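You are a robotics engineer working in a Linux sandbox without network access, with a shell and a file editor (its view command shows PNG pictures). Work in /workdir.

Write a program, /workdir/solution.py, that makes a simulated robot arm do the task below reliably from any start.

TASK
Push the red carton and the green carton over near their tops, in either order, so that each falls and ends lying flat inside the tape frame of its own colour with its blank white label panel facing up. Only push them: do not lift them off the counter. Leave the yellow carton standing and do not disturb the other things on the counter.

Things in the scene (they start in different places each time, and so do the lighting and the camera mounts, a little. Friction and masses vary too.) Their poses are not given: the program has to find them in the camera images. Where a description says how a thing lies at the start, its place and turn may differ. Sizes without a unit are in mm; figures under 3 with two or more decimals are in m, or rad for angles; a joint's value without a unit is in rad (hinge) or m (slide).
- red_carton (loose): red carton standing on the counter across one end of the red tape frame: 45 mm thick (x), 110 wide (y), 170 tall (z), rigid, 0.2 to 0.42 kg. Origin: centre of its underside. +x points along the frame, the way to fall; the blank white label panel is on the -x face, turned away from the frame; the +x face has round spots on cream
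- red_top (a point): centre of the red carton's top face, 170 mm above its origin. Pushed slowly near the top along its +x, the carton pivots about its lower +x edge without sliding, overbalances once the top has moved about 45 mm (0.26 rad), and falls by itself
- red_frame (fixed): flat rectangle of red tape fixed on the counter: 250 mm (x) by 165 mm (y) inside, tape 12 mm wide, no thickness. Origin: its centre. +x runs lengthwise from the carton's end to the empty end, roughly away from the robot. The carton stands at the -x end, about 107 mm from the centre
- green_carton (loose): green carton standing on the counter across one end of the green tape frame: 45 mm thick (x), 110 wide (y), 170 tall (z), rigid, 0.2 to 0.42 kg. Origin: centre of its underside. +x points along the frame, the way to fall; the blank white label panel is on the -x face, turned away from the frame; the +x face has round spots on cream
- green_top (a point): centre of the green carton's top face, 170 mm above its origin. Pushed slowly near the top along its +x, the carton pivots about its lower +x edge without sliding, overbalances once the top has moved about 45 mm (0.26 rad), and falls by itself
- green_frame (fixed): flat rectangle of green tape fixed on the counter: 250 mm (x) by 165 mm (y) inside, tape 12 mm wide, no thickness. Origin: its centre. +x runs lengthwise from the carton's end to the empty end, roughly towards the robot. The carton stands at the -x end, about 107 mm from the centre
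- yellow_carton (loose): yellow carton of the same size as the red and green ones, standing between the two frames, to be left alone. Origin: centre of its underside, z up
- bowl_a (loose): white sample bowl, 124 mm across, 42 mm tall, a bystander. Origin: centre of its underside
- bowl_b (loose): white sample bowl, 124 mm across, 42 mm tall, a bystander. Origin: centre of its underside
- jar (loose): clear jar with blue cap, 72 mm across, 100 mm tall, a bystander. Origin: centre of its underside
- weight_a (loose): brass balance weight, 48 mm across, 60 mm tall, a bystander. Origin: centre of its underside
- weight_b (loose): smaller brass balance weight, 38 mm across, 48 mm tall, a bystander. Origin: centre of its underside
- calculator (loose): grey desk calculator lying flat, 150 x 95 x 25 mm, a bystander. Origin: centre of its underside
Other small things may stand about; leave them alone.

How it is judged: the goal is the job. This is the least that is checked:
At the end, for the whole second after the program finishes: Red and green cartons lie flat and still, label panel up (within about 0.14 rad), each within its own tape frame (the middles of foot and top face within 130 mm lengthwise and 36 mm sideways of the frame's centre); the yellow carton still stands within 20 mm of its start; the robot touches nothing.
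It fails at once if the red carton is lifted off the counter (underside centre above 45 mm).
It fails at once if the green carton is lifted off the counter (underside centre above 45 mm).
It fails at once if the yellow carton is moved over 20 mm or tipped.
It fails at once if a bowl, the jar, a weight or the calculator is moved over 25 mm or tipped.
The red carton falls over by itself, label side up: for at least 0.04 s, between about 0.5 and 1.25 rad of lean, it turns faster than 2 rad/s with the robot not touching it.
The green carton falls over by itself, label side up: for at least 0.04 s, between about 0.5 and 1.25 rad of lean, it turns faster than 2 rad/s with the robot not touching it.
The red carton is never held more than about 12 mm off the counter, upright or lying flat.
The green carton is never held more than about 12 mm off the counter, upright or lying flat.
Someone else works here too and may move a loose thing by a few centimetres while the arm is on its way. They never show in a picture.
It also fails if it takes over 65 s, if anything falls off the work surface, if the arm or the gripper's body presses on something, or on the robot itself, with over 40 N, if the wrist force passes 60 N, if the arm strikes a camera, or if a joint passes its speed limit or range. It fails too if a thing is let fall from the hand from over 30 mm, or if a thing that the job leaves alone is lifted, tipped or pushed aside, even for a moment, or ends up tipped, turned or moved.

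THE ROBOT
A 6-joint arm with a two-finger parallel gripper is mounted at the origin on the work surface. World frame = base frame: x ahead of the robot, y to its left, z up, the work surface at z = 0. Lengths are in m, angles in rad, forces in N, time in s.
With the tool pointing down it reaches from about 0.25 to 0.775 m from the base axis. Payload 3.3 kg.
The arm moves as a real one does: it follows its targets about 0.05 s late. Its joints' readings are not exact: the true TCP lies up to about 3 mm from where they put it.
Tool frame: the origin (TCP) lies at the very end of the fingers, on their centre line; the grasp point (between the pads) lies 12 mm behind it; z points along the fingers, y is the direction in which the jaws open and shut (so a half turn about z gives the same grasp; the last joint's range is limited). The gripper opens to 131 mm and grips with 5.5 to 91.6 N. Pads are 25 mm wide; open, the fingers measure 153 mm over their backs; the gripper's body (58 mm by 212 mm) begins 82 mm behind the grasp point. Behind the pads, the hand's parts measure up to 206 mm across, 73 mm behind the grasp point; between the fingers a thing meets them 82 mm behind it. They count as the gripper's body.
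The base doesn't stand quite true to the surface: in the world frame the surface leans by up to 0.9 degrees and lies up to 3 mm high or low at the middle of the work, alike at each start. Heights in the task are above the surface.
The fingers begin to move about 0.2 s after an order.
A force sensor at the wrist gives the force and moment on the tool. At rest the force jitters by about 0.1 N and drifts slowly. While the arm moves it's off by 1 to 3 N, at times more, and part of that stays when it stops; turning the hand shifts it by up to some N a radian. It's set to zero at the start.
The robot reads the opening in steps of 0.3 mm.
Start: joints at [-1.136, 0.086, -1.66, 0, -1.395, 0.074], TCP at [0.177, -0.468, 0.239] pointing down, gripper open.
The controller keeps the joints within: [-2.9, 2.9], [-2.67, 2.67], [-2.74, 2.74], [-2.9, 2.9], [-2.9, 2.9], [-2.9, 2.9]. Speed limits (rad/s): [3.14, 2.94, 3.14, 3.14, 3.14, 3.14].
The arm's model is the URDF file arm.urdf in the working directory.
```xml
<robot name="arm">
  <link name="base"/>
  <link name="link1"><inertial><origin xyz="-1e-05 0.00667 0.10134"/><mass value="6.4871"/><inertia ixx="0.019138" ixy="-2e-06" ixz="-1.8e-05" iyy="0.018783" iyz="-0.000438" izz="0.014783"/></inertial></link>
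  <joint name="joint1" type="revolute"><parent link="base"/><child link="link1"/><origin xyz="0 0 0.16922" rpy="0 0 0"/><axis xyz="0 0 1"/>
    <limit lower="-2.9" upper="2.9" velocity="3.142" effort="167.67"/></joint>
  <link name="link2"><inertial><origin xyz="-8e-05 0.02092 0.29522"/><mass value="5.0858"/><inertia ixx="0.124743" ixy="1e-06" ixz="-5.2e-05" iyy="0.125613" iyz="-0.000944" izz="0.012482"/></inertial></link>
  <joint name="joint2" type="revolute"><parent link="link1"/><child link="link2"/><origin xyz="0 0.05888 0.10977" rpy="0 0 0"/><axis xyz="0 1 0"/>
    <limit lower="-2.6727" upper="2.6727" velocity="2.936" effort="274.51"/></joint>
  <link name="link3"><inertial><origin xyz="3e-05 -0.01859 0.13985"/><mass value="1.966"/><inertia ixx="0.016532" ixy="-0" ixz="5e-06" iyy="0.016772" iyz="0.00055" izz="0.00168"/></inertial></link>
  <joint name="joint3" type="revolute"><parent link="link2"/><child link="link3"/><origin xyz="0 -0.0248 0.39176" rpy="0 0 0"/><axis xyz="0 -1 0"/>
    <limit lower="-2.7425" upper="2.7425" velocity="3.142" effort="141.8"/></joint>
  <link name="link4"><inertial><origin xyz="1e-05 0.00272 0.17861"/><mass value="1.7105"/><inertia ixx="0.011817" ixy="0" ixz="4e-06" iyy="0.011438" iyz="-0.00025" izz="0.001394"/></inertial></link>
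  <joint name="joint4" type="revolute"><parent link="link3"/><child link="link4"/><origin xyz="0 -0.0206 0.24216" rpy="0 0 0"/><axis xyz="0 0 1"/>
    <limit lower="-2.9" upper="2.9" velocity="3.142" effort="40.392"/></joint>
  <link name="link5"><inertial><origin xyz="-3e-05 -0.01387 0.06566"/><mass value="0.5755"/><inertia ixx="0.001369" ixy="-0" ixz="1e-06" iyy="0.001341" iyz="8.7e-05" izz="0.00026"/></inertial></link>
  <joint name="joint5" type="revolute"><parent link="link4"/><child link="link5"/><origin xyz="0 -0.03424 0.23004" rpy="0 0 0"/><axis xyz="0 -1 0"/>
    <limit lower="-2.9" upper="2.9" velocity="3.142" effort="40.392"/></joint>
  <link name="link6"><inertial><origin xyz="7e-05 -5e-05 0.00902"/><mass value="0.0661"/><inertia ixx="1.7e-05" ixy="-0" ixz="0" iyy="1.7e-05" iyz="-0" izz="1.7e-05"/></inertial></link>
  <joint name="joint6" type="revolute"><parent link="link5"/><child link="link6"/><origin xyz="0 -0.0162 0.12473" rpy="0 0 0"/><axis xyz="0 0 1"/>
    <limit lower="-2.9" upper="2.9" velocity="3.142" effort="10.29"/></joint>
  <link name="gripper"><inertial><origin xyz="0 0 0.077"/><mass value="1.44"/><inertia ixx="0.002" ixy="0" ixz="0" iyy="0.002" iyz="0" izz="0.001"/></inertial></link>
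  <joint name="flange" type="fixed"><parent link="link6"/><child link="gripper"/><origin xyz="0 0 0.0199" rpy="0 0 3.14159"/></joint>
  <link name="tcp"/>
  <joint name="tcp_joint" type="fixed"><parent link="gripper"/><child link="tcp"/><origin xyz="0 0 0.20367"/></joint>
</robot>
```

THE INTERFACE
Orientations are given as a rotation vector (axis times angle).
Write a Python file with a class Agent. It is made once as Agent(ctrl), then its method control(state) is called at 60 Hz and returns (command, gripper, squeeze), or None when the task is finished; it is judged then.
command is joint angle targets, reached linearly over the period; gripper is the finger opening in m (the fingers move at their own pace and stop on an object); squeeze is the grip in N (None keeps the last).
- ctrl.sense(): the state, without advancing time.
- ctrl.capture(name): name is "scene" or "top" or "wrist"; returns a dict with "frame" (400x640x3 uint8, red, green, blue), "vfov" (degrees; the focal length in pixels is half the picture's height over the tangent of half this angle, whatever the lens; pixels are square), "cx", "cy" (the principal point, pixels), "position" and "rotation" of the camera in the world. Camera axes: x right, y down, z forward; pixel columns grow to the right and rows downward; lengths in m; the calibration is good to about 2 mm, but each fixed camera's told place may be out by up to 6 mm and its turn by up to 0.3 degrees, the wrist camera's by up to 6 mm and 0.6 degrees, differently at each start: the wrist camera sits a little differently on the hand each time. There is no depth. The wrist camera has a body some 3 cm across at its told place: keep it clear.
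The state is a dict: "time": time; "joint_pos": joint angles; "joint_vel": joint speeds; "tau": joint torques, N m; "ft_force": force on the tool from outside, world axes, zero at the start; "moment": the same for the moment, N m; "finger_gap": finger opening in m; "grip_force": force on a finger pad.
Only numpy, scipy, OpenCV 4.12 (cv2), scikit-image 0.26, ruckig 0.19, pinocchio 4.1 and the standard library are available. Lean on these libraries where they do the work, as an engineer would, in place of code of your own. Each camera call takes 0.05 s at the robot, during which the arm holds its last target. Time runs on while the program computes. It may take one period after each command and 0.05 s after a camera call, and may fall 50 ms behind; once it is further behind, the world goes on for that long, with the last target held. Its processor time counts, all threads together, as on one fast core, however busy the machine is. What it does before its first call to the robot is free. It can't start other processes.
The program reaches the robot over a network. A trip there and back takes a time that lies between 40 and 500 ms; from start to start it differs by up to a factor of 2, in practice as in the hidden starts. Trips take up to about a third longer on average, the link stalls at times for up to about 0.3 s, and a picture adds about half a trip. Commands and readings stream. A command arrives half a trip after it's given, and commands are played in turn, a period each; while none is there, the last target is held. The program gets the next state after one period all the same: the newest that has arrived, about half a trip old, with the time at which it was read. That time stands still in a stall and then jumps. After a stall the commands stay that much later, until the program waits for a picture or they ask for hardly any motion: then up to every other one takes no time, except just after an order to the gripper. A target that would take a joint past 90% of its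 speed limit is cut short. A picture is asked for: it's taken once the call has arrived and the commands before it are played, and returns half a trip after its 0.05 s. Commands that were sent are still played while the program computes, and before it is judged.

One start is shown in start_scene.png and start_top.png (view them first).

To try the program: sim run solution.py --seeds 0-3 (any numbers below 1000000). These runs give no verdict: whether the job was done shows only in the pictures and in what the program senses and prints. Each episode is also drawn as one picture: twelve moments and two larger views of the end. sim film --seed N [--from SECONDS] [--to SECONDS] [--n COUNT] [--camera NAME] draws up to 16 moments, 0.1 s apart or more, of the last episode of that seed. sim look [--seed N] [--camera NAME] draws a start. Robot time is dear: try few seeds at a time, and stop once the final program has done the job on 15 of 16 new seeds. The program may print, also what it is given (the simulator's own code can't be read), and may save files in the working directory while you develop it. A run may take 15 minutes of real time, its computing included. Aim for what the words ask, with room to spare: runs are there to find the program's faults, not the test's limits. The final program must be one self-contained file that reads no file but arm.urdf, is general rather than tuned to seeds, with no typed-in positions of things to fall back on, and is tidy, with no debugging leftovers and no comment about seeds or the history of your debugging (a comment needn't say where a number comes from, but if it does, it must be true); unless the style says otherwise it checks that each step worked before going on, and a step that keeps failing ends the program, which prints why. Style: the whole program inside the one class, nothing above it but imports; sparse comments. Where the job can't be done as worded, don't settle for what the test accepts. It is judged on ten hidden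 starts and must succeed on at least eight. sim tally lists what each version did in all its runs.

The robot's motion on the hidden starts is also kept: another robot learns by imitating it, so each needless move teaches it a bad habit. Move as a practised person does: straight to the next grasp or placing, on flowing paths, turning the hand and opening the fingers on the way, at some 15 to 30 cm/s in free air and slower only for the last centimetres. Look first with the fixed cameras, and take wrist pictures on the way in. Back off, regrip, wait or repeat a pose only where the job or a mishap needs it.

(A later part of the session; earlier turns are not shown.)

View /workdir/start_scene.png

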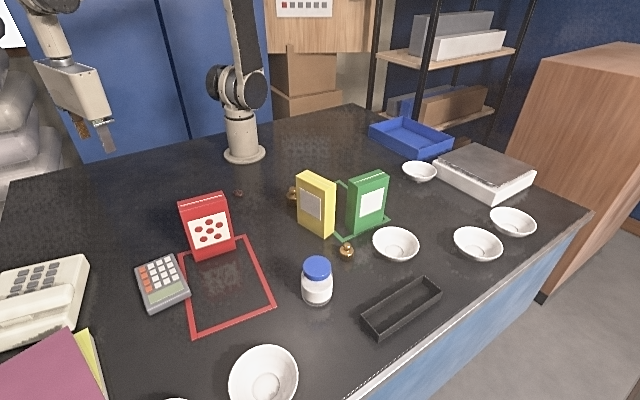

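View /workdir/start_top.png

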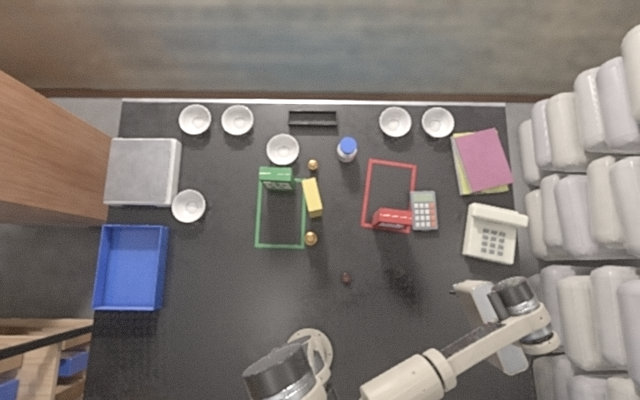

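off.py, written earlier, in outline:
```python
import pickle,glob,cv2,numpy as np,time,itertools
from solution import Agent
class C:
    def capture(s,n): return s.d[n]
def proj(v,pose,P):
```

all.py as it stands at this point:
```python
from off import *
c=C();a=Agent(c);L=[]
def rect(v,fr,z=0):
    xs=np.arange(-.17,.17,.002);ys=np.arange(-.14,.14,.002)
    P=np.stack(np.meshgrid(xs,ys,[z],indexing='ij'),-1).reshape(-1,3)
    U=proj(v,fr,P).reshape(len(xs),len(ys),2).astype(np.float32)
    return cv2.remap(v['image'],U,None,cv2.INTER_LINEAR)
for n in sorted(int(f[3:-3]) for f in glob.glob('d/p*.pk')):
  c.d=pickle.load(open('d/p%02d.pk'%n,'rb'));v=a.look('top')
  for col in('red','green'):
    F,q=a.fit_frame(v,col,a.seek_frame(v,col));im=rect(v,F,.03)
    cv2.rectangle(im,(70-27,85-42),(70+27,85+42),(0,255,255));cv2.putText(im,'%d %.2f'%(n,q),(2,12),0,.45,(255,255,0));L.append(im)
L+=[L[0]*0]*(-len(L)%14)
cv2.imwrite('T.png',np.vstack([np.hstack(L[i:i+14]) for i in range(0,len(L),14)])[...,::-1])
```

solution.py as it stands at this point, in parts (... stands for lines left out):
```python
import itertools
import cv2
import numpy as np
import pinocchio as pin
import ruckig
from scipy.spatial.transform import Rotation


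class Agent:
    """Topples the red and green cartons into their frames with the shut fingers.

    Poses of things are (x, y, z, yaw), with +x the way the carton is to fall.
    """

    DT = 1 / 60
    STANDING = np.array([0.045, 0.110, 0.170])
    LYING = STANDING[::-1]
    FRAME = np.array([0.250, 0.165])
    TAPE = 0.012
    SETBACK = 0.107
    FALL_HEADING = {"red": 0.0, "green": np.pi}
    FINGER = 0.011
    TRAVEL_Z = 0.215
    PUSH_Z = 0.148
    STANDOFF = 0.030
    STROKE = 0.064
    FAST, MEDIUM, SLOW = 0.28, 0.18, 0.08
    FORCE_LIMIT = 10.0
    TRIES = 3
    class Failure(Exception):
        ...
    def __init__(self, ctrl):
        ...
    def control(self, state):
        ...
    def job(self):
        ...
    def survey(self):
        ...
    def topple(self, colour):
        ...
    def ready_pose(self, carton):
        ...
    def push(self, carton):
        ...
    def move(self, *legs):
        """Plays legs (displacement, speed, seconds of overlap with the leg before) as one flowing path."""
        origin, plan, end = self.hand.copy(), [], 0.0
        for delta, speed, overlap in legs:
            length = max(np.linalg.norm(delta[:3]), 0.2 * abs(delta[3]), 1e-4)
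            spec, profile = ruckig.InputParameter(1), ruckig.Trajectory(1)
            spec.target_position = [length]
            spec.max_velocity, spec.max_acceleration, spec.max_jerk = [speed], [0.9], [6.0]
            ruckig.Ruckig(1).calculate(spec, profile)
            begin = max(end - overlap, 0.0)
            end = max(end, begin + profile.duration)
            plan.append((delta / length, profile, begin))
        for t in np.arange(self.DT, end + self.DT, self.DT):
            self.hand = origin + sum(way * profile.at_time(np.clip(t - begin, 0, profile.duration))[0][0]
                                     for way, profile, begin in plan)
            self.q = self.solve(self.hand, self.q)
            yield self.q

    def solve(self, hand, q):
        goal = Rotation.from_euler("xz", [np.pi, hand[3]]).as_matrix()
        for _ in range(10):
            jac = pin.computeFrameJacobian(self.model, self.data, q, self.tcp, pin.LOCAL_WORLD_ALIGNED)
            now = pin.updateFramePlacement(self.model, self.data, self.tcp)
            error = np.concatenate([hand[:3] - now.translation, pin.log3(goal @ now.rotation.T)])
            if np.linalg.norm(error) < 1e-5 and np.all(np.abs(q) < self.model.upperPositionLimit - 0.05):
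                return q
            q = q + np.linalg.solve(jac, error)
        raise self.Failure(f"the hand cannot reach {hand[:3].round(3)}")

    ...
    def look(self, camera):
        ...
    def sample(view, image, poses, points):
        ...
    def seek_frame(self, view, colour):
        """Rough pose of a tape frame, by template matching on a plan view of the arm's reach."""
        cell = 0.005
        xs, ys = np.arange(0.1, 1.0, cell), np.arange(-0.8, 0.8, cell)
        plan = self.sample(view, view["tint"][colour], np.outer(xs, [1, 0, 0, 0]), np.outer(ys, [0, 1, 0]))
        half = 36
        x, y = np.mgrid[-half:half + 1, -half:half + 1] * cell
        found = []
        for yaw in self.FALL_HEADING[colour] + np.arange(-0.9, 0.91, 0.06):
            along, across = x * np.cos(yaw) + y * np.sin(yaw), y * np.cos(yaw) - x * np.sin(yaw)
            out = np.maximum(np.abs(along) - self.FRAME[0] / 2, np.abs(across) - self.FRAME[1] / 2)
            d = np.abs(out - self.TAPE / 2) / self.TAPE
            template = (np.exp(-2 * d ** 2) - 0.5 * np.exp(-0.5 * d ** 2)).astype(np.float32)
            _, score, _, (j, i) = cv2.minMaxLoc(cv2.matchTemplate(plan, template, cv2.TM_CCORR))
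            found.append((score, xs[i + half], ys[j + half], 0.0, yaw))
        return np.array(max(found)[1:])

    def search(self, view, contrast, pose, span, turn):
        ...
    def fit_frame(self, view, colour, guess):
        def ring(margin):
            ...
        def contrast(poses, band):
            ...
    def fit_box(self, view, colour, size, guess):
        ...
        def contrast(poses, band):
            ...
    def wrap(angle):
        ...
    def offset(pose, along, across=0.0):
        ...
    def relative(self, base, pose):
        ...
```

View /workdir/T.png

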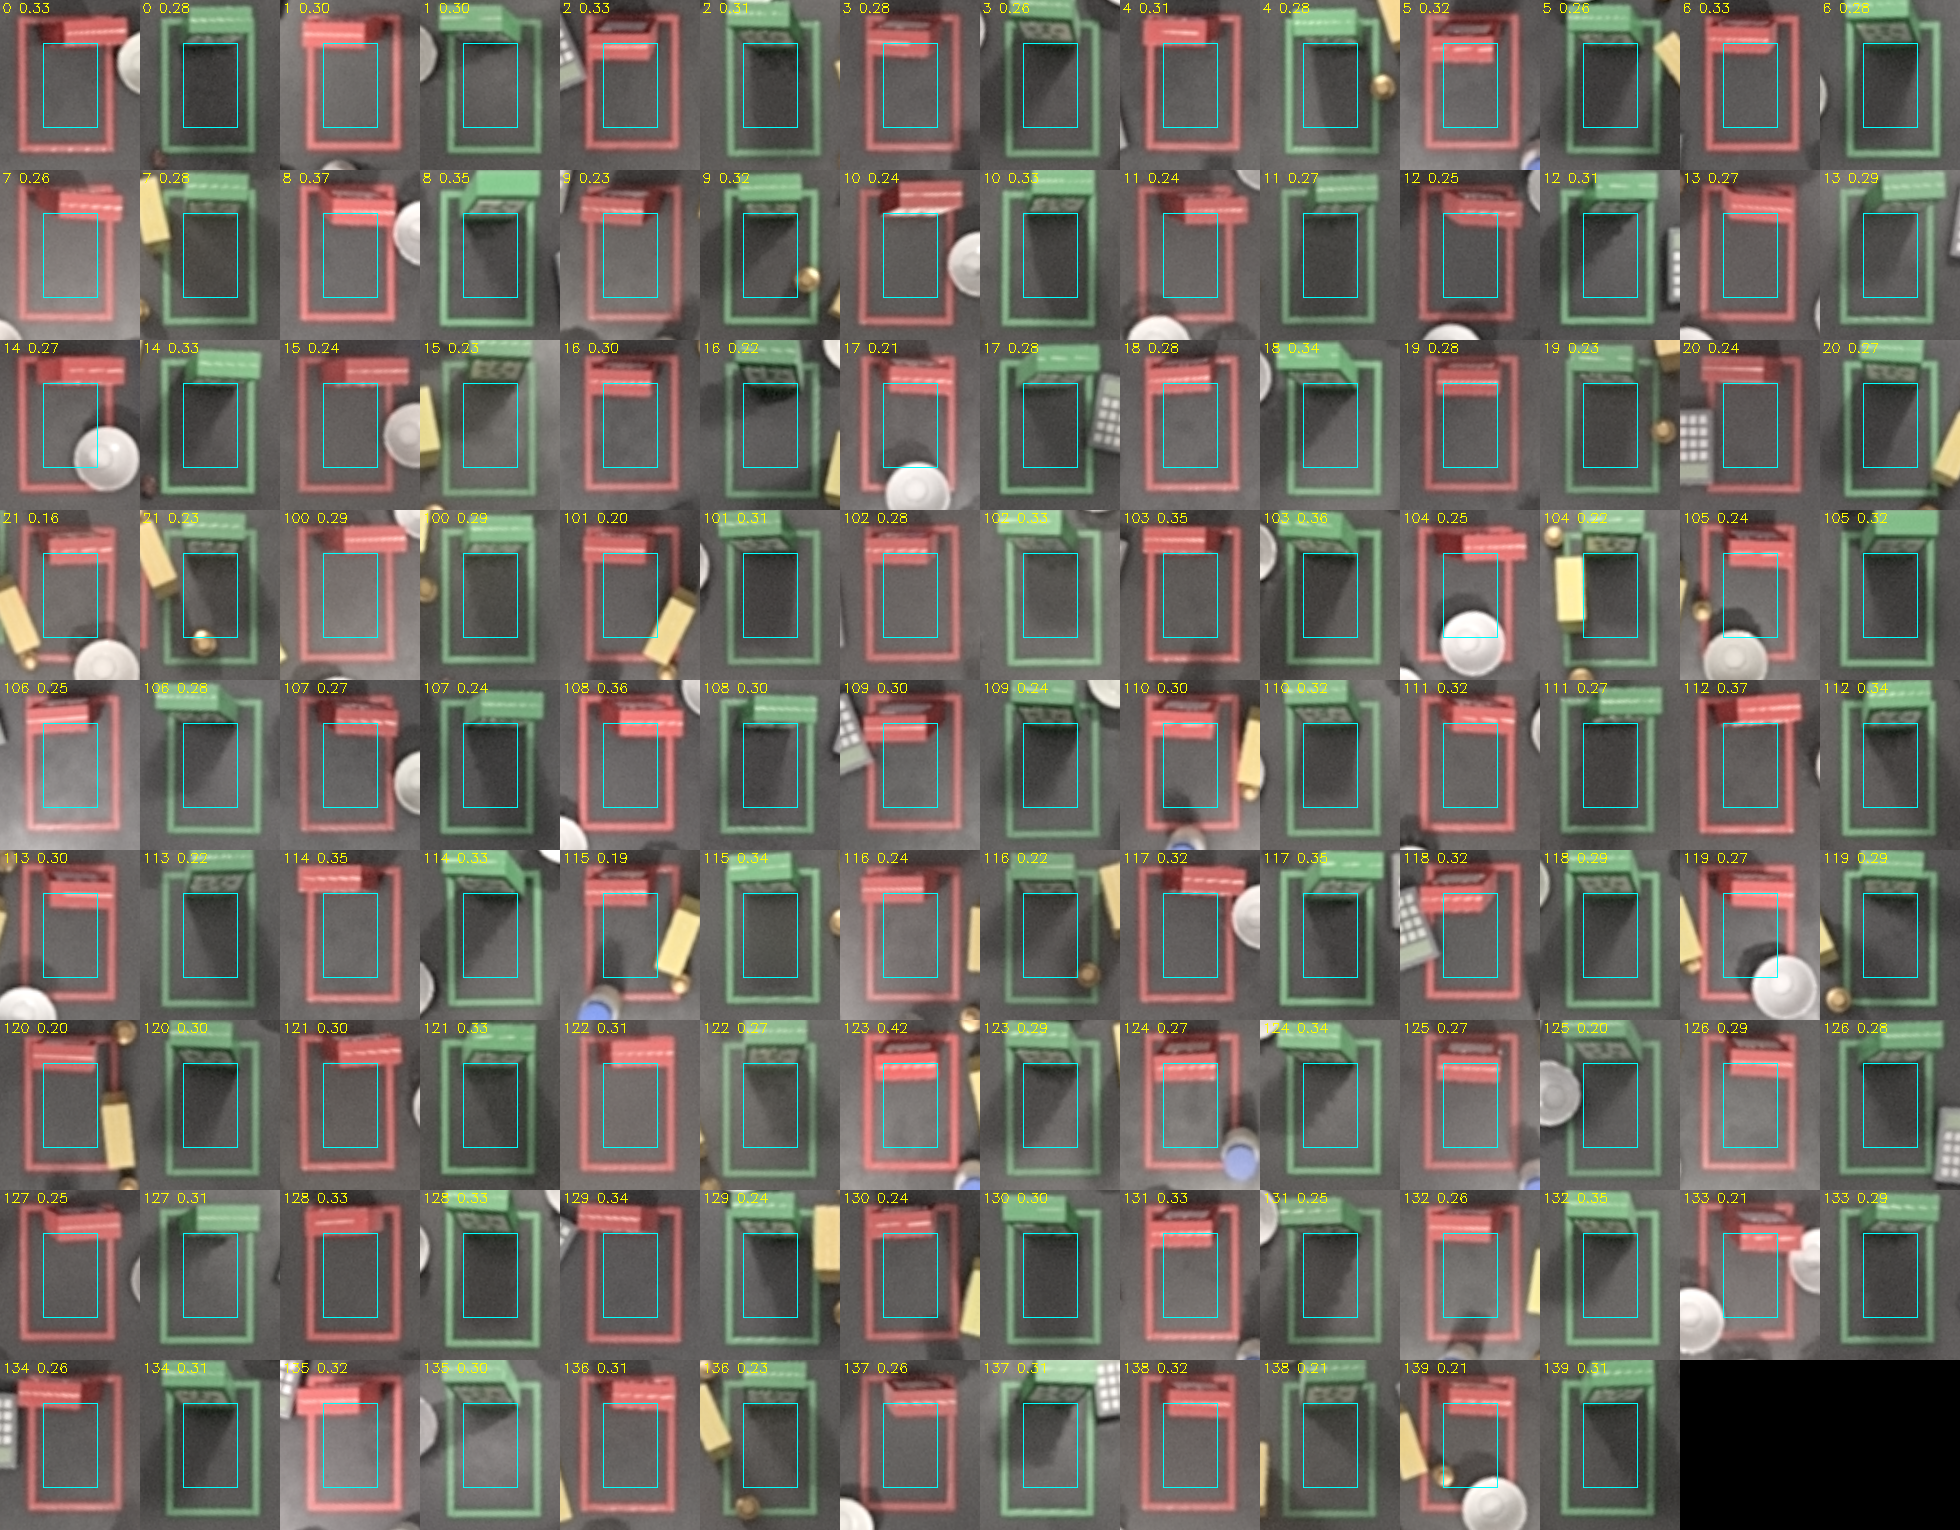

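```bash
cd /workdir; cat > solution.py <<'E'
from collections import namedtuple

import cv2
import numpy as np
import pinocchio as pin
import ruckig
from scipy.spatial.transform import Rotation


class Agent:
    """Topples the red and green cartons into their frames with the shut fingers.

    Poses are (x, y, z, yaw). A carton's and a frame's +x is the way of the fall.
    """

    DT = 1 / 60
    THICK, WIDE, TALL = 0.045, 0.110, 0.170
    FRAME = np.array([0.250, 0.165])
    TAPE = 0.012
    SETBACK = 0.107
    FALL_HEADING = {"red": 0.0, "green": np.pi}

    # An upright prism: size is (diameter,) or (length, width); `sure` is the least contrast that counts as seen.
    Shape = namedtuple("Shape", "name tint size bottom top sure")
    BYSTANDERS = (
        (Shape("yellow carton", "yellow", (THICK, WIDE), 0.0, TALL, 0.2),),
        (Shape("large weight", "yellow", (0.048,), 0.0, 0.040, 0.04),
         Shape("small weight", "yellow", (0.038,), 0.0, 0.032, 0.04)),
        (Shape("jar", "blue", (0.072,), 0.090, 0.100, 0.1),),
        (Shape("bowl", "white", (0.124,), 0.042, 0.042, 0.15),),
        (Shape("calculator", "white", (0.150, 0.095), 0.0, 0.025, 0.05),),
    )

    LOOK_Z, CLEAR_Z, PUSH_Z, FORK_Z = 0.245, 0.215, 0.148, 0.108
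    FINGER, STANDOFF, STROKE = 0.011, 0.030, 0.064
    FORK_OPEN, FORK_GAP, FORK_LAG = 0.075, 0.049, 0.008
    FAST, MEDIUM, SLOW, CREEP = 0.28, 0.18, 0.08, 0.04
    AMPLE, ENOUGH, LEAST = 0.014, 0.006, 0.002
    WRIST_RANGE, REACH = 2.75, 0.775
    FORCE_LIMIT = 25.0
    TRIES = 4

    class Failure(Exception):
        pass

    def __init__(self, ctrl):
        cv2.setNumThreads(1)
        self.ctrl = ctrl
        self.model = pin.buildModelFromUrdf("arm.urdf")
        self.data = self.model.createData()
        self.tcp = self.model.getFrameId("tcp")
        self.gap = 0.0
        self.steps = self.job()

    def control(self, state):
        self.state = state
        try:
            if np.linalg.norm(state["ft_force"]) > self.FORCE_LIMIT:
                raise self.Failure("the hand ran into something")
            return next(self.steps), self.gap, 10.0
        except StopIteration:
            return None
        except self.Failure as why:
            print("Stopped:", why)
            return None

    # The job

    def job(self):
        self.q = np.array(self.state["joint_pos"])
        pin.framesForwardKinematics(self.model, self.data, self.q)
        start = self.data.oMf[self.tcp]
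        self.hand = np.append(start.translation, np.arctan2(start.rotation[1, 0], start.rotation[0, 0]))
        frames, bystanders = self.survey()
        for colour in sorted(frames, key=lambda c: np.linalg.norm(frames[c][:2] - self.hand[:2])):
            yield from self.topple(colour, frames[colour], bystanders)
        print("Both cartons lie in their frames.")

    def survey(self):
        for _ in range(self.TRIES):
            view = self.look("top")
            fits = {c: self.fit_frame(view, c, self.seek_frame(view, c)) for c in self.FALL_HEADING}
            if all(contrast > 0.1 for _, contrast in fits.values()):
                frames = {colour: pose for colour, (pose, _) in fits.items()}
                return frames, self.seek_bystanders(view, np.array(list(frames.values())))
        raise self.Failure("the tape frames were not found")

    def topple(self, colour, frame, bystanders):
        standing = self.Shape("carton", colour, (self.THICK, self.WIDE), 0.0, self.TALL, 0.15)
        # From here on, poses of things are in the tape frame's own coordinates.
        near = [(shape, self.relative(frame, pose)) for shape, pose in bystanders]
        near = [(s, p) for s, p in near if self.distance(self.corners(s, p), self.FRAME).min() < 0.06]
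        carton = np.array([-self.SETBACK, 0, 0, 0])
        trouble = None
        for _ in range(self.TRIES):
            yield from self.move((self.look_pose(self.compose(frame, carton)) - self.hand, self.FAST, 0))
            view = self.look("wrist")
            self.centre_on_fingers(view)
            frame_seen, frame_contrast = self.fit_frame(view, colour, frame)
            seen, contrast = self.fit_shape(view, standing, self.compose(frame_seen, carton), 0.054, 0.3)
            if frame_contrast < 0.2 or contrast < standing.sure:
                trouble = "it was not seen standing at its frame"
                continue
            frame, carton = frame_seen, self.relative(frame_seen, seen)
            near = self.review(view, frame, near)
            goal = self.choose_stand(colour, carton, near)
            if goal is not None:
                yield from self.shift(seen, self.compose(frame, goal))
                carton, trouble = goal, "it would not shift to where it can fall clear"
                continue
            yield from self.push(seen)
            if self.has_fallen(colour, frame, carton):
                return
            trouble = "it did not fall"
        raise self.Failure(f"gave up on the {colour} carton: {trouble}")

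    def has_fallen(self, colour, frame, carton):
        view = self.look("wrist")
        lying = self.Shape("carton", colour, (self.TALL, self.WIDE), 0.0, self.THICK, 0.25)
        frame, _ = self.fit_frame(view, colour, frame)
        seen, contrast = self.fit_shape(view, lying, self.compose(frame, self.landing(carton)), 0.036, 0.2)
        pose = self.relative(frame, seen)
        print("   fell", pose.round(3), round(contrast, 2), "expected", self.landing(carton).round(3))
        if contrast < lying.sure:
            return False
        panel = np.mgrid[0:0.04:9j, -0.025:0.025:9j, self.THICK:self.THICK:1j].reshape(3, -1).T
        if abs(pose[2]) > 0.015 or self.sample(view, colour, seen[None], panel).mean() > 0.1:
            raise self.Failure(f"the {colour} carton does not lie flat with its label up")
        if self.distance(self.corners(lying, pose), self.FRAME).max() > self.LEAST:
            raise self.Failure(f"the {colour} carton fell outside its frame")
        return True

    # Where to let it fall

    def landing(self, stand):
        return self.compose(stand, [(self.THICK + self.TALL) / 2, 0, 0, 0])

    def room(self, stands, near):
        """For each standing pose, the least of the fallen carton's gaps to the tape and to the bystanders."""
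        lands = self.landing(stands)[:, None]
        corners = np.array([(x * self.TALL / 2, y * self.WIDE / 2, 0, 0) for x in (-1, 1) for y in (-1, 1)])
        # Touching the tape harms nothing, so the tape is given the smaller share of a tight space.
        room = self.LEAST - self.distance(self.compose(lands, corners), self.FRAME).max(1)
        swept = self.compose(stands, [self.TALL / 2, 0, 0, 0])[:, None]
        for shape, pose in near:
            points, radius = (pose, shape.size[0] / 2) if len(shape.size) == 1 else (self.corners(shape, pose), 0)
            gaps = self.distance(self.relative(swept, points), (self.TALL + self.THICK, self.WIDE))
            room = np.minimum(room, gaps.min(1) - radius)
        return room

    def choose_stand(self, colour, carton, near):
        """None if the carton may fall from where it is, else the nearest pose with room to shift it to."""
        now = self.room(carton[None], near)[0]
        print(colour, round(self.state["time"], 1), carton.round(3), "room", round(now, 4), [(s.name, p.round(3)) for s, p in near])
        if now >= self.ENOUGH:
            return None
        moves = np.mgrid[-0.054:0.0541:0.003, -0.039:0.0391:0.003, 0:0:1j, -0.3:0.301:0.03].reshape(4, -1).T
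        # The fingers only steer the carton while they push it along its x.
        moves = moves[np.abs(moves[:, 0]) >= np.maximum(np.abs(moves[:, 1]), 0.008)]
        stands = self.compose(carton, moves)
        inside = self.room(stands, []) >= self.LEAST
        moves, stands = moves[inside], stands[inside]
        room = self.room(stands, near)
        if now >= self.LEAST and not np.any(room > now + self.LEAST):
            return None
        if not np.any(room >= self.LEAST):
            raise self.Failure(f"the {colour} carton has no room to fall in its frame without hitting something")
        effort = np.linalg.norm(moves * [1, 1.5, 0, 0.1], axis=1)
        best = np.argmax(np.minimum(room, self.AMPLE) - 0.1 * effort)
        print("   shift", moves[best].round(3), "to", stands[best].round(3), room[best].round(4))
        return stands[best]

    # Motion

    def hand_pose(self, carton, along, z, slack):
        """Hand pose on the carton's centre line, jaws along its x or, if the wrist needs it, `slack` off."""
        pose = self.compose(carton, [along, 0, z, 0])
        turn = self.wrap(2 * (carton[3] + np.pi / 2 - self.hand[3])) / 2
        wrist = self.q[5] + np.arctan2(pose[1], pose[0]) - np.arctan2(self.hand[1], self.hand[0]) - turn
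        excess = max(abs(wrist) - self.WRIST_RANGE, 0)
        pose[3] = self.hand[3] + turn + np.sign(wrist) * (excess if excess <= slack else np.pi)
        return pose

    def look_pose(self, carton):
        pose = self.hand_pose(carton, -self.THICK / 2 - self.FINGER - self.STANDOFF, 0, 0.4)
        pose[:2] *= min(1, self.REACH / np.linalg.norm(pose[:2]))
        pose[2] = self.LOOK_Z
        return pose

    def push(self, carton):
        behind = self.hand_pose(carton, -self.THICK / 2 - self.FINGER - self.STANDOFF, self.PUSH_Z, 0.8)
        stroke = self.compose(carton, [self.STANDOFF + self.STROKE, 0, 0, 0]) - carton
        up = np.array([0, 0, self.CLEAR_Z - self.PUSH_Z, 0])
        yield from self.move((behind - self.hand, self.MEDIUM, 0), (stroke, self.SLOW, 0.3), (up, self.MEDIUM, 0.25))

    def shift(self, carton, goal):
        """Slides the standing carton with a finger either side: one pushes, the other stops it tipping."""
        slide = goal - carton
        slide[:2] *= 1 + self.FORK_LAG / abs(self.relative(carton, goal)[0])
        end = self.hand_pose(carton + slide, 0, self.FORK_Z, 0)
        down = np.array([0, 0, self.FORK_Z - self.CLEAR_Z, 0])
        self.gap = self.FORK_OPEN
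        yield from self.move((end - slide - down - self.hand, self.MEDIUM, 0))
        yield from self.set_gap(self.FORK_OPEN)
        yield from self.move((down, self.MEDIUM, 0))
        yield from self.set_gap(self.FORK_GAP)
        yield from self.move((slide, self.CREEP, 0))
        yield from self.set_gap(self.FORK_OPEN)
        yield from self.move((-down, self.MEDIUM, 0))
        self.gap = 0.0

    def set_gap(self, gap):
        self.gap = gap
        for _ in range(round(3 / self.DT)):
            if abs(self.state["finger_gap"] - gap) < 0.003:
                return
            yield self.q
        raise self.Failure("the fingers did not reach their opening")

    def move(self, *legs):
        """Plays legs (displacement, speed, seconds of overlap with the leg before) as one flowing path."""
        origin, plan, end = self.hand, [], 0.0
        for delta, speed, overlap in legs:
            length = max(np.linalg.norm(delta[:3]), 0.16 * abs(delta[3]), 1e-4)
            spec, profile = ruckig.InputParameter(1), ruckig.Trajectory(1)
            spec.target_position = [length]
            spec.max_velocity, spec.max_acceleration, spec.max_jerk = [speed], [0.9], [6.0]
            ruckig.Ruckig(1).calculate(spec, profile)
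            begin = max(end - overlap, 0.0)
            end = max(end, begin + profile.duration)
            plan.append((delta / length, profile, begin))
        for t in np.arange(self.DT, end + self.DT, self.DT):
            self.hand = origin + sum(way * profile.at_time(np.clip(t - begin, 0, profile.duration))[0][0]
                                     for way, profile, begin in plan)
            self.q = self.solve(self.hand, self.q)
            yield self.q

    def solve(self, hand, q):
        goal = Rotation.from_euler("xz", [np.pi, hand[3]]).as_matrix()
        for _ in range(10):
            jacobian = pin.computeFrameJacobian(self.model, self.data, q, self.tcp, pin.LOCAL_WORLD_ALIGNED)
            now = pin.updateFramePlacement(self.model, self.data, self.tcp)
            error = np.concatenate([hand[:3] - now.translation, pin.log3(goal @ now.rotation.T)])
            if np.linalg.norm(error) < 1e-5 and np.all(np.abs(q) < self.model.upperPositionLimit - 0.02):
                return q
            q = q + np.linalg.solve(jacobian, error)
        raise self.Failure(f"the hand cannot reach {hand[:3].round(3)}")

    # Vision

    def look(self, camera):
        shot = self.ctrl.capture(camera)
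        r, g, b = cv2.split(shot["frame"].astype(np.float32))
        tints = {"red": (r - np.maximum(g, b) - np.abs(g - b)) / 130,
                 "green": (g - np.maximum(r, b)) / 65,
                 "blue": (b - np.maximum(r, g)) / 90,
                 "yellow": (np.minimum(r, g) - b) / 90,
                 "white": np.minimum(np.minimum(r, g), b) / 230}
        return {"image": shot["frame"], "eye": np.array(shot["position"]),
                "axes": Rotation.from_rotvec(shot["rotation"]).as_matrix(),
                "focal": len(r) / 2 / np.tan(np.radians(shot["vfov"]) / 2),
                "centre": np.array([shot["cx"], shot["cy"]]),
                **{name: np.clip(tint, 0, 1) for name, tint in tints.items()}}

    @staticmethod
    def project(view, poses, points):
        """Pixel columns and rows of body-frame points, one row of each for every pose."""
        turn = view["axes"].T @ Rotation.from_euler("z", poses[:, 3:]).as_matrix()
        shift = (poses[:, :3] - view["eye"]) @ view["axes"]
        seen = (np.float32(turn).reshape(-1, 3) @ np.float32(points).T).reshape(len(poses), 3, -1)
        seen += np.float32(shift)[:, :, None]
        scale = np.float32(view["focal"]) / np.maximum(seen[:, 2], 0.01)
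        return [seen[:, i] * scale + np.float32(view["centre"][i]) for i in (0, 1)]

    def sample(self, view, tint, poses, points, outside=0.0):
        return cv2.remap(view[tint], *self.project(view, poses, points), cv2.INTER_LINEAR, borderValue=outside)

    def centre_on_fingers(self, view):
        """Corrects the wrist camera's sideways mounting error from where the shut pads appear."""
        line = np.mgrid[-0.012:0.0121:0.0005, 0:0:1j, 0:0:1j, 0:0:1j].reshape(4, -1).T[:, [1, 0, 2, 3]]
        pads = np.mgrid[0.012:0.012:1j, -0.002:0.002:5j, 0.006:0.03:12j].reshape(3, -1).T
        poses = self.compose(self.hand, line)
        tint = self.sample(view, "yellow", poses, pads).mean(1)
        print("   pads", tint.max().round(2), np.median(tint).round(2), line[np.argmax(tint), 1].round(4), self.state["finger_gap"])
        if tint.max() - np.median(tint) > 0.1:
            view["eye"] = view["eye"] - (poses[np.argmax(tint)] - self.hand)[:3]

    def seek_frame(self, view, colour):
        """Rough pose of a tape frame, by template matching on a plan view of the arm's reach."""
        cell, half = 0.005, 36
        xs, ys = np.arange(0.1, 1.0, cell), np.arange(-0.8, 0.8, cell)
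        plan = self.sample(view, colour, np.outer(xs, [1, 0, 0, 0]), np.outer(ys, [0, 1, 0]))
        cells = np.mgrid[-half:half + 1, -half:half + 1, :1, :1].squeeze().transpose(1, 2, 0) * cell
        found = []
        for yaw in self.FALL_HEADING[colour] + np.arange(-0.9, 0.91, 0.06):
            off = self.distance(self.relative(np.array([0, 0, 0, yaw]), cells), self.FRAME) / self.TAPE - 0.5
            template = np.float32(np.exp(-2 * off ** 2) - 0.5 * np.exp(-0.5 * off ** 2))
            _, score, _, (j, i) = cv2.minMaxLoc(cv2.matchTemplate(plan, template, cv2.TM_CCORR))
            found.append((score, xs[i + half], ys[j + half], 0.0, yaw))
        return np.array(max(found)[1:])

    def seek_bystanders(self, view, frames):
        cells = np.mgrid[-0.22:0.221:0.008, -0.18:0.181:0.008, 0:0:1j, 0:0:1j].reshape(4, -1).T
        cells = self.compose(frames[:, None], cells).reshape(-1, 4)
        found = []
        for kinds in self.BYSTANDERS:
            for _ in range(6):
                fits = [(*self.seek_shape(view, shape, cells), shape) for shape in kinds]
                pose, contrast, shape = max(fits, key=lambda fit: fit[1])
                self.dbg = getattr(self, "dbg", []) + [(shape, pose, contrast)]
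                if contrast < shape.sure:
                    break
                found.append((shape, pose))
                self.erase(view, shape, pose)
        return found

    def seek_shape(self, view, shape, cells):
        middle = np.mgrid[-0.3:0.3:3j, -0.3:0.3:3j, 1:1:1j].reshape(3, -1).T * [*[min(shape.size)] * 2, shape.top]
        tint = self.sample(view, shape.tint, cells, middle).mean(1)
        likely = cells[tint > np.median(tint) + 0.15]
        if not len(likely):
            return None, 0.0
        contrast = self.contrast_of(view, shape)
        yaws = np.arange(0, np.pi, 0.2) if len(shape.size) == 2 else [0.0]
        tries = [likely + [0, 0, 0, yaw] for yaw in yaws]
        rough = np.vstack(tries)[np.argmax([contrast(poses, 0.008) for poses in tries])]
        return self.fit_shape(view, shape, rough, 0.006, 0.1)

    def review(self, view, frame, near):
        """Updates the bystanders that this picture shows plainly, in case they were moved."""
        updated = []
        for shape, pose in near:
            seen, contrast = self.fit_shape(view, shape, self.compose(frame, pose), 0.042, 0.1, False)
            print("   review", shape.name, round(contrast, 2), (self.relative(frame, seen) - pose).round(3))
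            if contrast > 3 * shape.sure:
                pose = self.relative(frame, seen)
            updated.append((shape, pose))
            self.erase(view, shape, self.compose(frame, pose))
        return updated

    def erase(self, view, shape, pose):
        rim, normals = self.outline(shape.size)
        points = np.vstack([rim + 0.005 * normals + [0, 0, z] for z in (shape.bottom, shape.top)])
        hull = cv2.convexHull(np.int32(np.vstack(self.project(view, pose[None], points)).T.round()))
        cv2.fillConvexPoly(view[shape.tint], hull, float(np.median(view[shape.tint][::8, ::8])))

    def fit_frame(self, view, colour, guess):
        rim, normals = self.outline(self.FRAME + self.TAPE)

        def contrast(poses, band):
            on, off = max(self.TAPE / 2 - band, 0), self.TAPE / 2 + 1.5 * band
            points = np.vstack([rim + margin * normals for margin in (-on, on, -off, off)])
            tape, counter = np.split(self.sample(view, colour, poses, points), 2, axis=1)
            return (tape - counter).mean(1)

        return self.search(view, contrast, guess, 0.024, 0.1, True)

    def fit_shape(self, view, shape, guess, span, turn, fit_height=True):
        return self.search(view, self.contrast_of(view, shape), guess, span, turn * (len(shape.size) - 1), fit_height)

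    def contrast_of(self, view, shape):
        """A function that scores poses by the shape's tint inside its silhouette against that outside."""
        rim, normals = self.outline(shape.size)
        low, high = rim + [0, 0, shape.bottom], rim + [0, 0, shape.top]

        def contrast(poses, band):
            points = [edge + margin * normals for edge in (low, high) for margin in (-band, band)]
            tint = self.sample(view, shape.tint, poses, np.vstack(points + [high - 0.008 * normals]), np.nan)
            low_in, low_out, high_in, high_out, face = np.split(tint, 5, axis=1)
            facing = self.relative(poses, np.append(view["eye"], 0))[:, :3] @ normals.T > (rim * normals).sum(1)
            step = np.where(facing, low_in - low_out, high_in - high_out)
            step, face = (np.nansum(x, 1) / np.maximum(np.isfinite(x).sum(1), 0.4 * len(rim)) for x in (step, face))
            return step * face

        return contrast

    @staticmethod
    def search(view, contrast, pose, span, turn, fit_height):
        """Coarse-to-fine grid search for the pose of most contrast. Only close pictures tell height."""
        pixel = np.linalg.norm(pose[:3] - view["eye"]) / view["focal"]
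        fit_height = fit_height and pixel < 0.002
        grids = [(0.006, span, 0, 0.1, turn)]
        grids += [(s, 2 * s, s * fit_height, 12 * s, 24 * s * (turn > 0))
                  for s in (0.004, 0.003, 0.002, 0.001, 0.001, 0.0005)]
        for step, span, lift, angle, turn in grids:
            ticks = [s * np.arange(-round(n / s), round(n / s) + 1)
                     for n, s in ((span, step), (span, step), (lift, step), (turn, angle))]
            poses = pose + np.stack(np.meshgrid(*ticks), -1).reshape(-1, 4)
            pose = poses[np.argmax(contrast(poses, max(step, 1.5 * pixel)))]
        return pose, float(contrast(pose[None], max(0.004, 1.5 * pixel))[0])

    # Plane geometry

    @staticmethod
    def outline(size):
        """Points round a circle (diameter,) or a rectangle (length, width), and their outward normals."""
        if len(size) == 1:
            angles = np.linspace(0, 2 * np.pi, 28, endpoint=False)
            normals = np.column_stack([np.cos(angles), np.sin(angles), 0 * angles])
            return normals * size[0] / 2, normals
        sides = [((s, t, 0), (s, 0, 0)) for s in (-1, 1) for t in np.linspace(-0.85, 0.85, int(size[1] / 0.02) + 4)]
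        sides += [((t, s, 0), (0, s, 0)) for s in (-1, 1) for t in np.linspace(-0.85, 0.85, int(size[0] / 0.02) + 4)]
        places, normals = np.array(sides).transpose(1, 0, 2)
        return places * [size[0] / 2, size[1] / 2, 0], normals

    def corners(self, shape, pose):
        """Points along a shape's footprint, corners included."""
        rim, _ = self.outline(shape.size)
        if len(shape.size) == 2:
            rim = np.vstack([rim, [(x * shape.size[0] / 2, y * shape.size[1] / 2, 0) for x in (-1, 1) for y in (-1, 1)]])
        return self.compose(pose, np.pad(rim, ((0, 0), (0, 1))))

    @staticmethod
    def distance(points, size):
        """Signed distance from a rectangle about the origin, negative inside."""
        x, y = np.abs(points[..., 0]) - size[0] / 2, np.abs(points[..., 1]) - size[1] / 2
        return np.where((x > 0) & (y > 0), np.hypot(x, y), np.maximum(x, y))

    @staticmethod
    def wrap(angle):
        return (angle + np.pi) % (2 * np.pi) - np.pi

    @staticmethod
    def compose(base, pose):
        c, s = np.cos(base[..., 3]), np.sin(base[..., 3])
        x, y, z, yaw = np.moveaxis(np.asarray(pose, float), -1, 0)
        return base + np.stack(np.broadcast_arrays(c * x - s * y, s * x + c * y, z, yaw), -1)

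    @staticmethod
    def relative(base, pose):
        c, s = np.cos(base[..., 3]), np.sin(base[..., 3])
        x, y, z, yaw = np.moveaxis(pose - base, -1, 0)
        return np.stack([c * x + s * y, c * y - s * x, z, yaw], -1)
E
cat > all.py <<'E'
from off import *
c=C();a=Agent(c);L=[];S={};T=[];R=[]
def rect(v,fr,z=0):
    xs=np.arange(-.17,.17,.002);ys=np.arange(-.14,.14,.002)
    P=np.stack(np.meshgrid(xs,ys,[z],indexing='ij'),-1).reshape(-1,3)
    U=proj(v,fr,P).reshape(len(xs),len(ys),2).astype(np.float32)
    return cv2.remap(v['image'],U,None,cv2.INTER_LINEAR)
for n in sorted(int(f[3:-3]) for f in glob.glob('d/p*.pk')):
  c.d=pickle.load(open('d/p%02d.pk'%n,'rb'));a.dbg=[];t=time.process_time();F,B=a.survey();T.append(time.process_time()-t);v=a.look('top')
  for s,p,q in a.dbg:
      if p is not None:S.setdefault(s.name,[]).append((round(q,2),n))
  R.append(np.hypot(*a.compose(F['green'],[-.107,0,0,0])[:2]))
  for col in('red','green'):
    im=rect(v,F[col],.03);near=[(s,a.relative(F[col],p)) for s,p in B]
    for s,p in near:
        for x,y,_,_ in a.corners(s,p): cv2.circle(im,(int(round(70+y*500)),int(round(85+x*500))),0,(255,0,255),-1)
    r=a.room(np.array([[-.107,0,0,0]]),near)[0]
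    cv2.rectangle(im,(70-27,85-42),(70+27,85+42),(0,255,255));cv2.putText(im,'%d %d'%(n,r*1000),(2,12),0,.45,(255,255,0))
    if r<.029:L.append(cv2.resize(im,None,fx=1.4,fy=1.4))
for k in S: print(k,' '.join('%.2f'%q for q,_ in sorted(S[k])))
print(np.mean(T),max(T),np.sort(R)[-8:])
L+=[L[0]*0]*(-len(L)%9)
cv2.imwrite('T.png',np.vstack([np.hstack(L[i:i+9]) for i in range(0,len(L),9)])[...,::-1])
E
OMP_NUM_THREADS=1 python3 all.py
```

View /workdir/T.png

```text
yellow carton 0.00 0.00 0.00 0.00 0.01 0.01 0.01 0.01 0.01 0.01 0.01 0.01 0.01 0.01 0.01 0.01 0.01 0.01 0.01 0.01 0.01 0.01 0.02 0.02 0.02 0.02 0.02 0.02 0.02 0.02 0.02 0.02 0.03 0.03 0.04 0.04 0.04 0.04 0.04 0.04 0.04 0.05 0.05 0.14 0.18 0.18 0.18 0.18 0.20 0.20 0.20 0.20 0.20 0.21 0.21 0.21 0.22 0.22 0.22 0.22 0.23 0.23 0.23 0.23 0.23 0.23 0.24 0.24 0.24 0.24 0.24 0.24 0.24 0.25 0.25 0.25 0.25 0.26 0.26 0.26 0.27 0.28 0.28 0.29 0.31
small weight 0.01 0.01 0.02 0.02 0.02 0.02 0.02 0.02 0.03 0.03 0.04 0.04 0.04 0.05 0.05 0.05 0.05 0.05 0.05 0.05 0.06 0.06 0.06 0.07 0.07 0.07 0.07 0.07 0.08 0.08 0.08 0.08 0.08 0.08 0.08 0.09 0.09 0.09 0.09 0.09 0.09 0.09 0.09 0.09 0.09 0.09 0.10 0.10 0.10 0.10 0.10 0.10 0.10 0.10 0.10 0.10 0.10 0.10 0.10 0.11 0.11 0.11 0.11 0.11 0.11 0.11 0.11 0.11 0.11 0.11 0.11 0.11 0.11 0.11 0.12 0.12 0.12 0.12 0.12 0.12 0.12 0.12 0.13 0.13 0.13 0.13 0.14 0.14 0.15
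jar 0.03 0.03 0.03 0.05 0.06 0.07 0.07 0.09 0.09 0.09 0.09 0.10 0.10 0.11 0.11 0.11 0.11 0.11 0.12 0.13 0.13 0.14 0.15 0.15 0.15 0.16 0.16 0.17 0.18 0.18 0.18 0.18 0.18 0.18 0.19 0.19 0.19 0.20 0.20 0.20 0.20 0.21 0.21 0.22 0.23 0.23 0.24 0.25 0.26 0.27 0.28
bowl 0.04 0.04 0.04 0.04 0.05 0.05 0.05 0.05 0.05 0.05 0.05 0.05 0.05 0.05 0.05 0.06 0.06 0.06 0.06 0.06 0.06 0.06 0.06 0.06 0.06 0.06 0.06 0.06 0.06 0.06 0.06 0.06 0.06 0.06 0.06 0.07 0.07 0.07 0.07 0.07 0.07 0.07 0.07 0.07 0.08 0.08 0.08 0.08 0.08 0.08 0.08 0.09 0.09 0.09 0.10 0.10 0.10 0.10 0.11 0.11 0.12 0.12 0.20 0.31 0.34 0.35 0.36 0.38 0.38 0.38 0.38 0.38 0.39 0.39 0.39 0.39 0.39 0.40 0.41 0.41 0.42 0.42 0.42 0.42 0.43 0.43 0.43 0.43 0.44 0.44 0.44 0.45 0.47 0.47 0.47 0.47 0.47 0.48 0.48 0.48 0.48 0.48 0.49 0.49 0.49 0.49 0.49 0.50 0.50 0.51 0.51 0.51 0.52 0.52 0.52 0.52 0.52 0.53 0.53 0.53 0.54 0.54 0.54 0.54 0.55 0.55 0.55 0.55 0.57 0.57
calculator 0.02 0.02 0.02 0.02 0.03 0.03 0.03 0.03 0.03 0.03 0.03 0.03 0.03 0.03 0.03 0.04 0.04 0.04 0.04 0.04 0.04 0.04 0.04 0.04 0.04 0.04 0.04 0.04 0.04 0.04 0.04 0.05 0.05 0.05 0.05 0.05 0.05 0.05 0.05 0.05 0.05 0.05 0.05 0.05 0.05 0.05 0.05 0.05 0.05 0.05 0.05 0.05 0.05 0.05 0.05 0.05 0.05 0.05 0.06 0.06 0.06 0.06 0.06 0.06 0.06 0.06 0.06 0.06 0.06 0.06 0.06 0.06 0.06 0.06 0.06 0.06 0.07 0.07 0.07 0.07 0.07 0.07 0.07 0.07 0.07 0.07 0.07 0.07 0.07 0.07 0.07 0.07 0.07 0.07 0.07 0.07 0.07 0.07 0.07 0.07 0.07 0.07 0.08 0.08 0.08 0.08 0.08 0.08 0.08 0.08 0.08 0.08 0.08 0.08 0.08 0.08 0.08 0.08 0.08 0.08 0.08 0.08 0.08 0.08 0.08 0.08 0.08 0.08 0.08 0.08 0.08 0.08 0.08 0.08 0.09 0.09 0.09 0.09 0.09 0.09 0.09 0.09 0.09 0.09 0.09 0.09 0.09 0.09 0.09 0.09 0.09 0.09 0.09 0.09 0.09 0.09 0.09 0.10 0.10 0.10 0.10 0.10 0.10 0.10 0.10 0.10 0.10 0.10 0.10 0.10 0.11 0.11 0.11 0.11 0.11 0.11 0.11 0.11 0.11 0.11 0.11 0.11 0.11 0.12 0.12 0.12 0.12 0.12 0.13 0.14 0.14 0.14 0.14 0.15 0.15 0.15 0.15 0.15 0.15 0.16 0.16 0.16 0.16 0.17 0.18 0.19 0.20 0.22 0.24 0.25
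large weight 0.03 0.08 0.11 0.12 0.12 0.12 0.13 0.13 0.14 0.15 0.15 0.16 0.16 0.16 0.17 0.17 0.18 0.18 0.18 0.20 0.20 0.20 0.21 0.23 0.24 0.24
0.09821645191935485 0.1693915559999999 [0.70316287 0.7100416  0.71085386 0.71434251 0.71628538 0.7177153  0.71792911 0.7209833 ]
```

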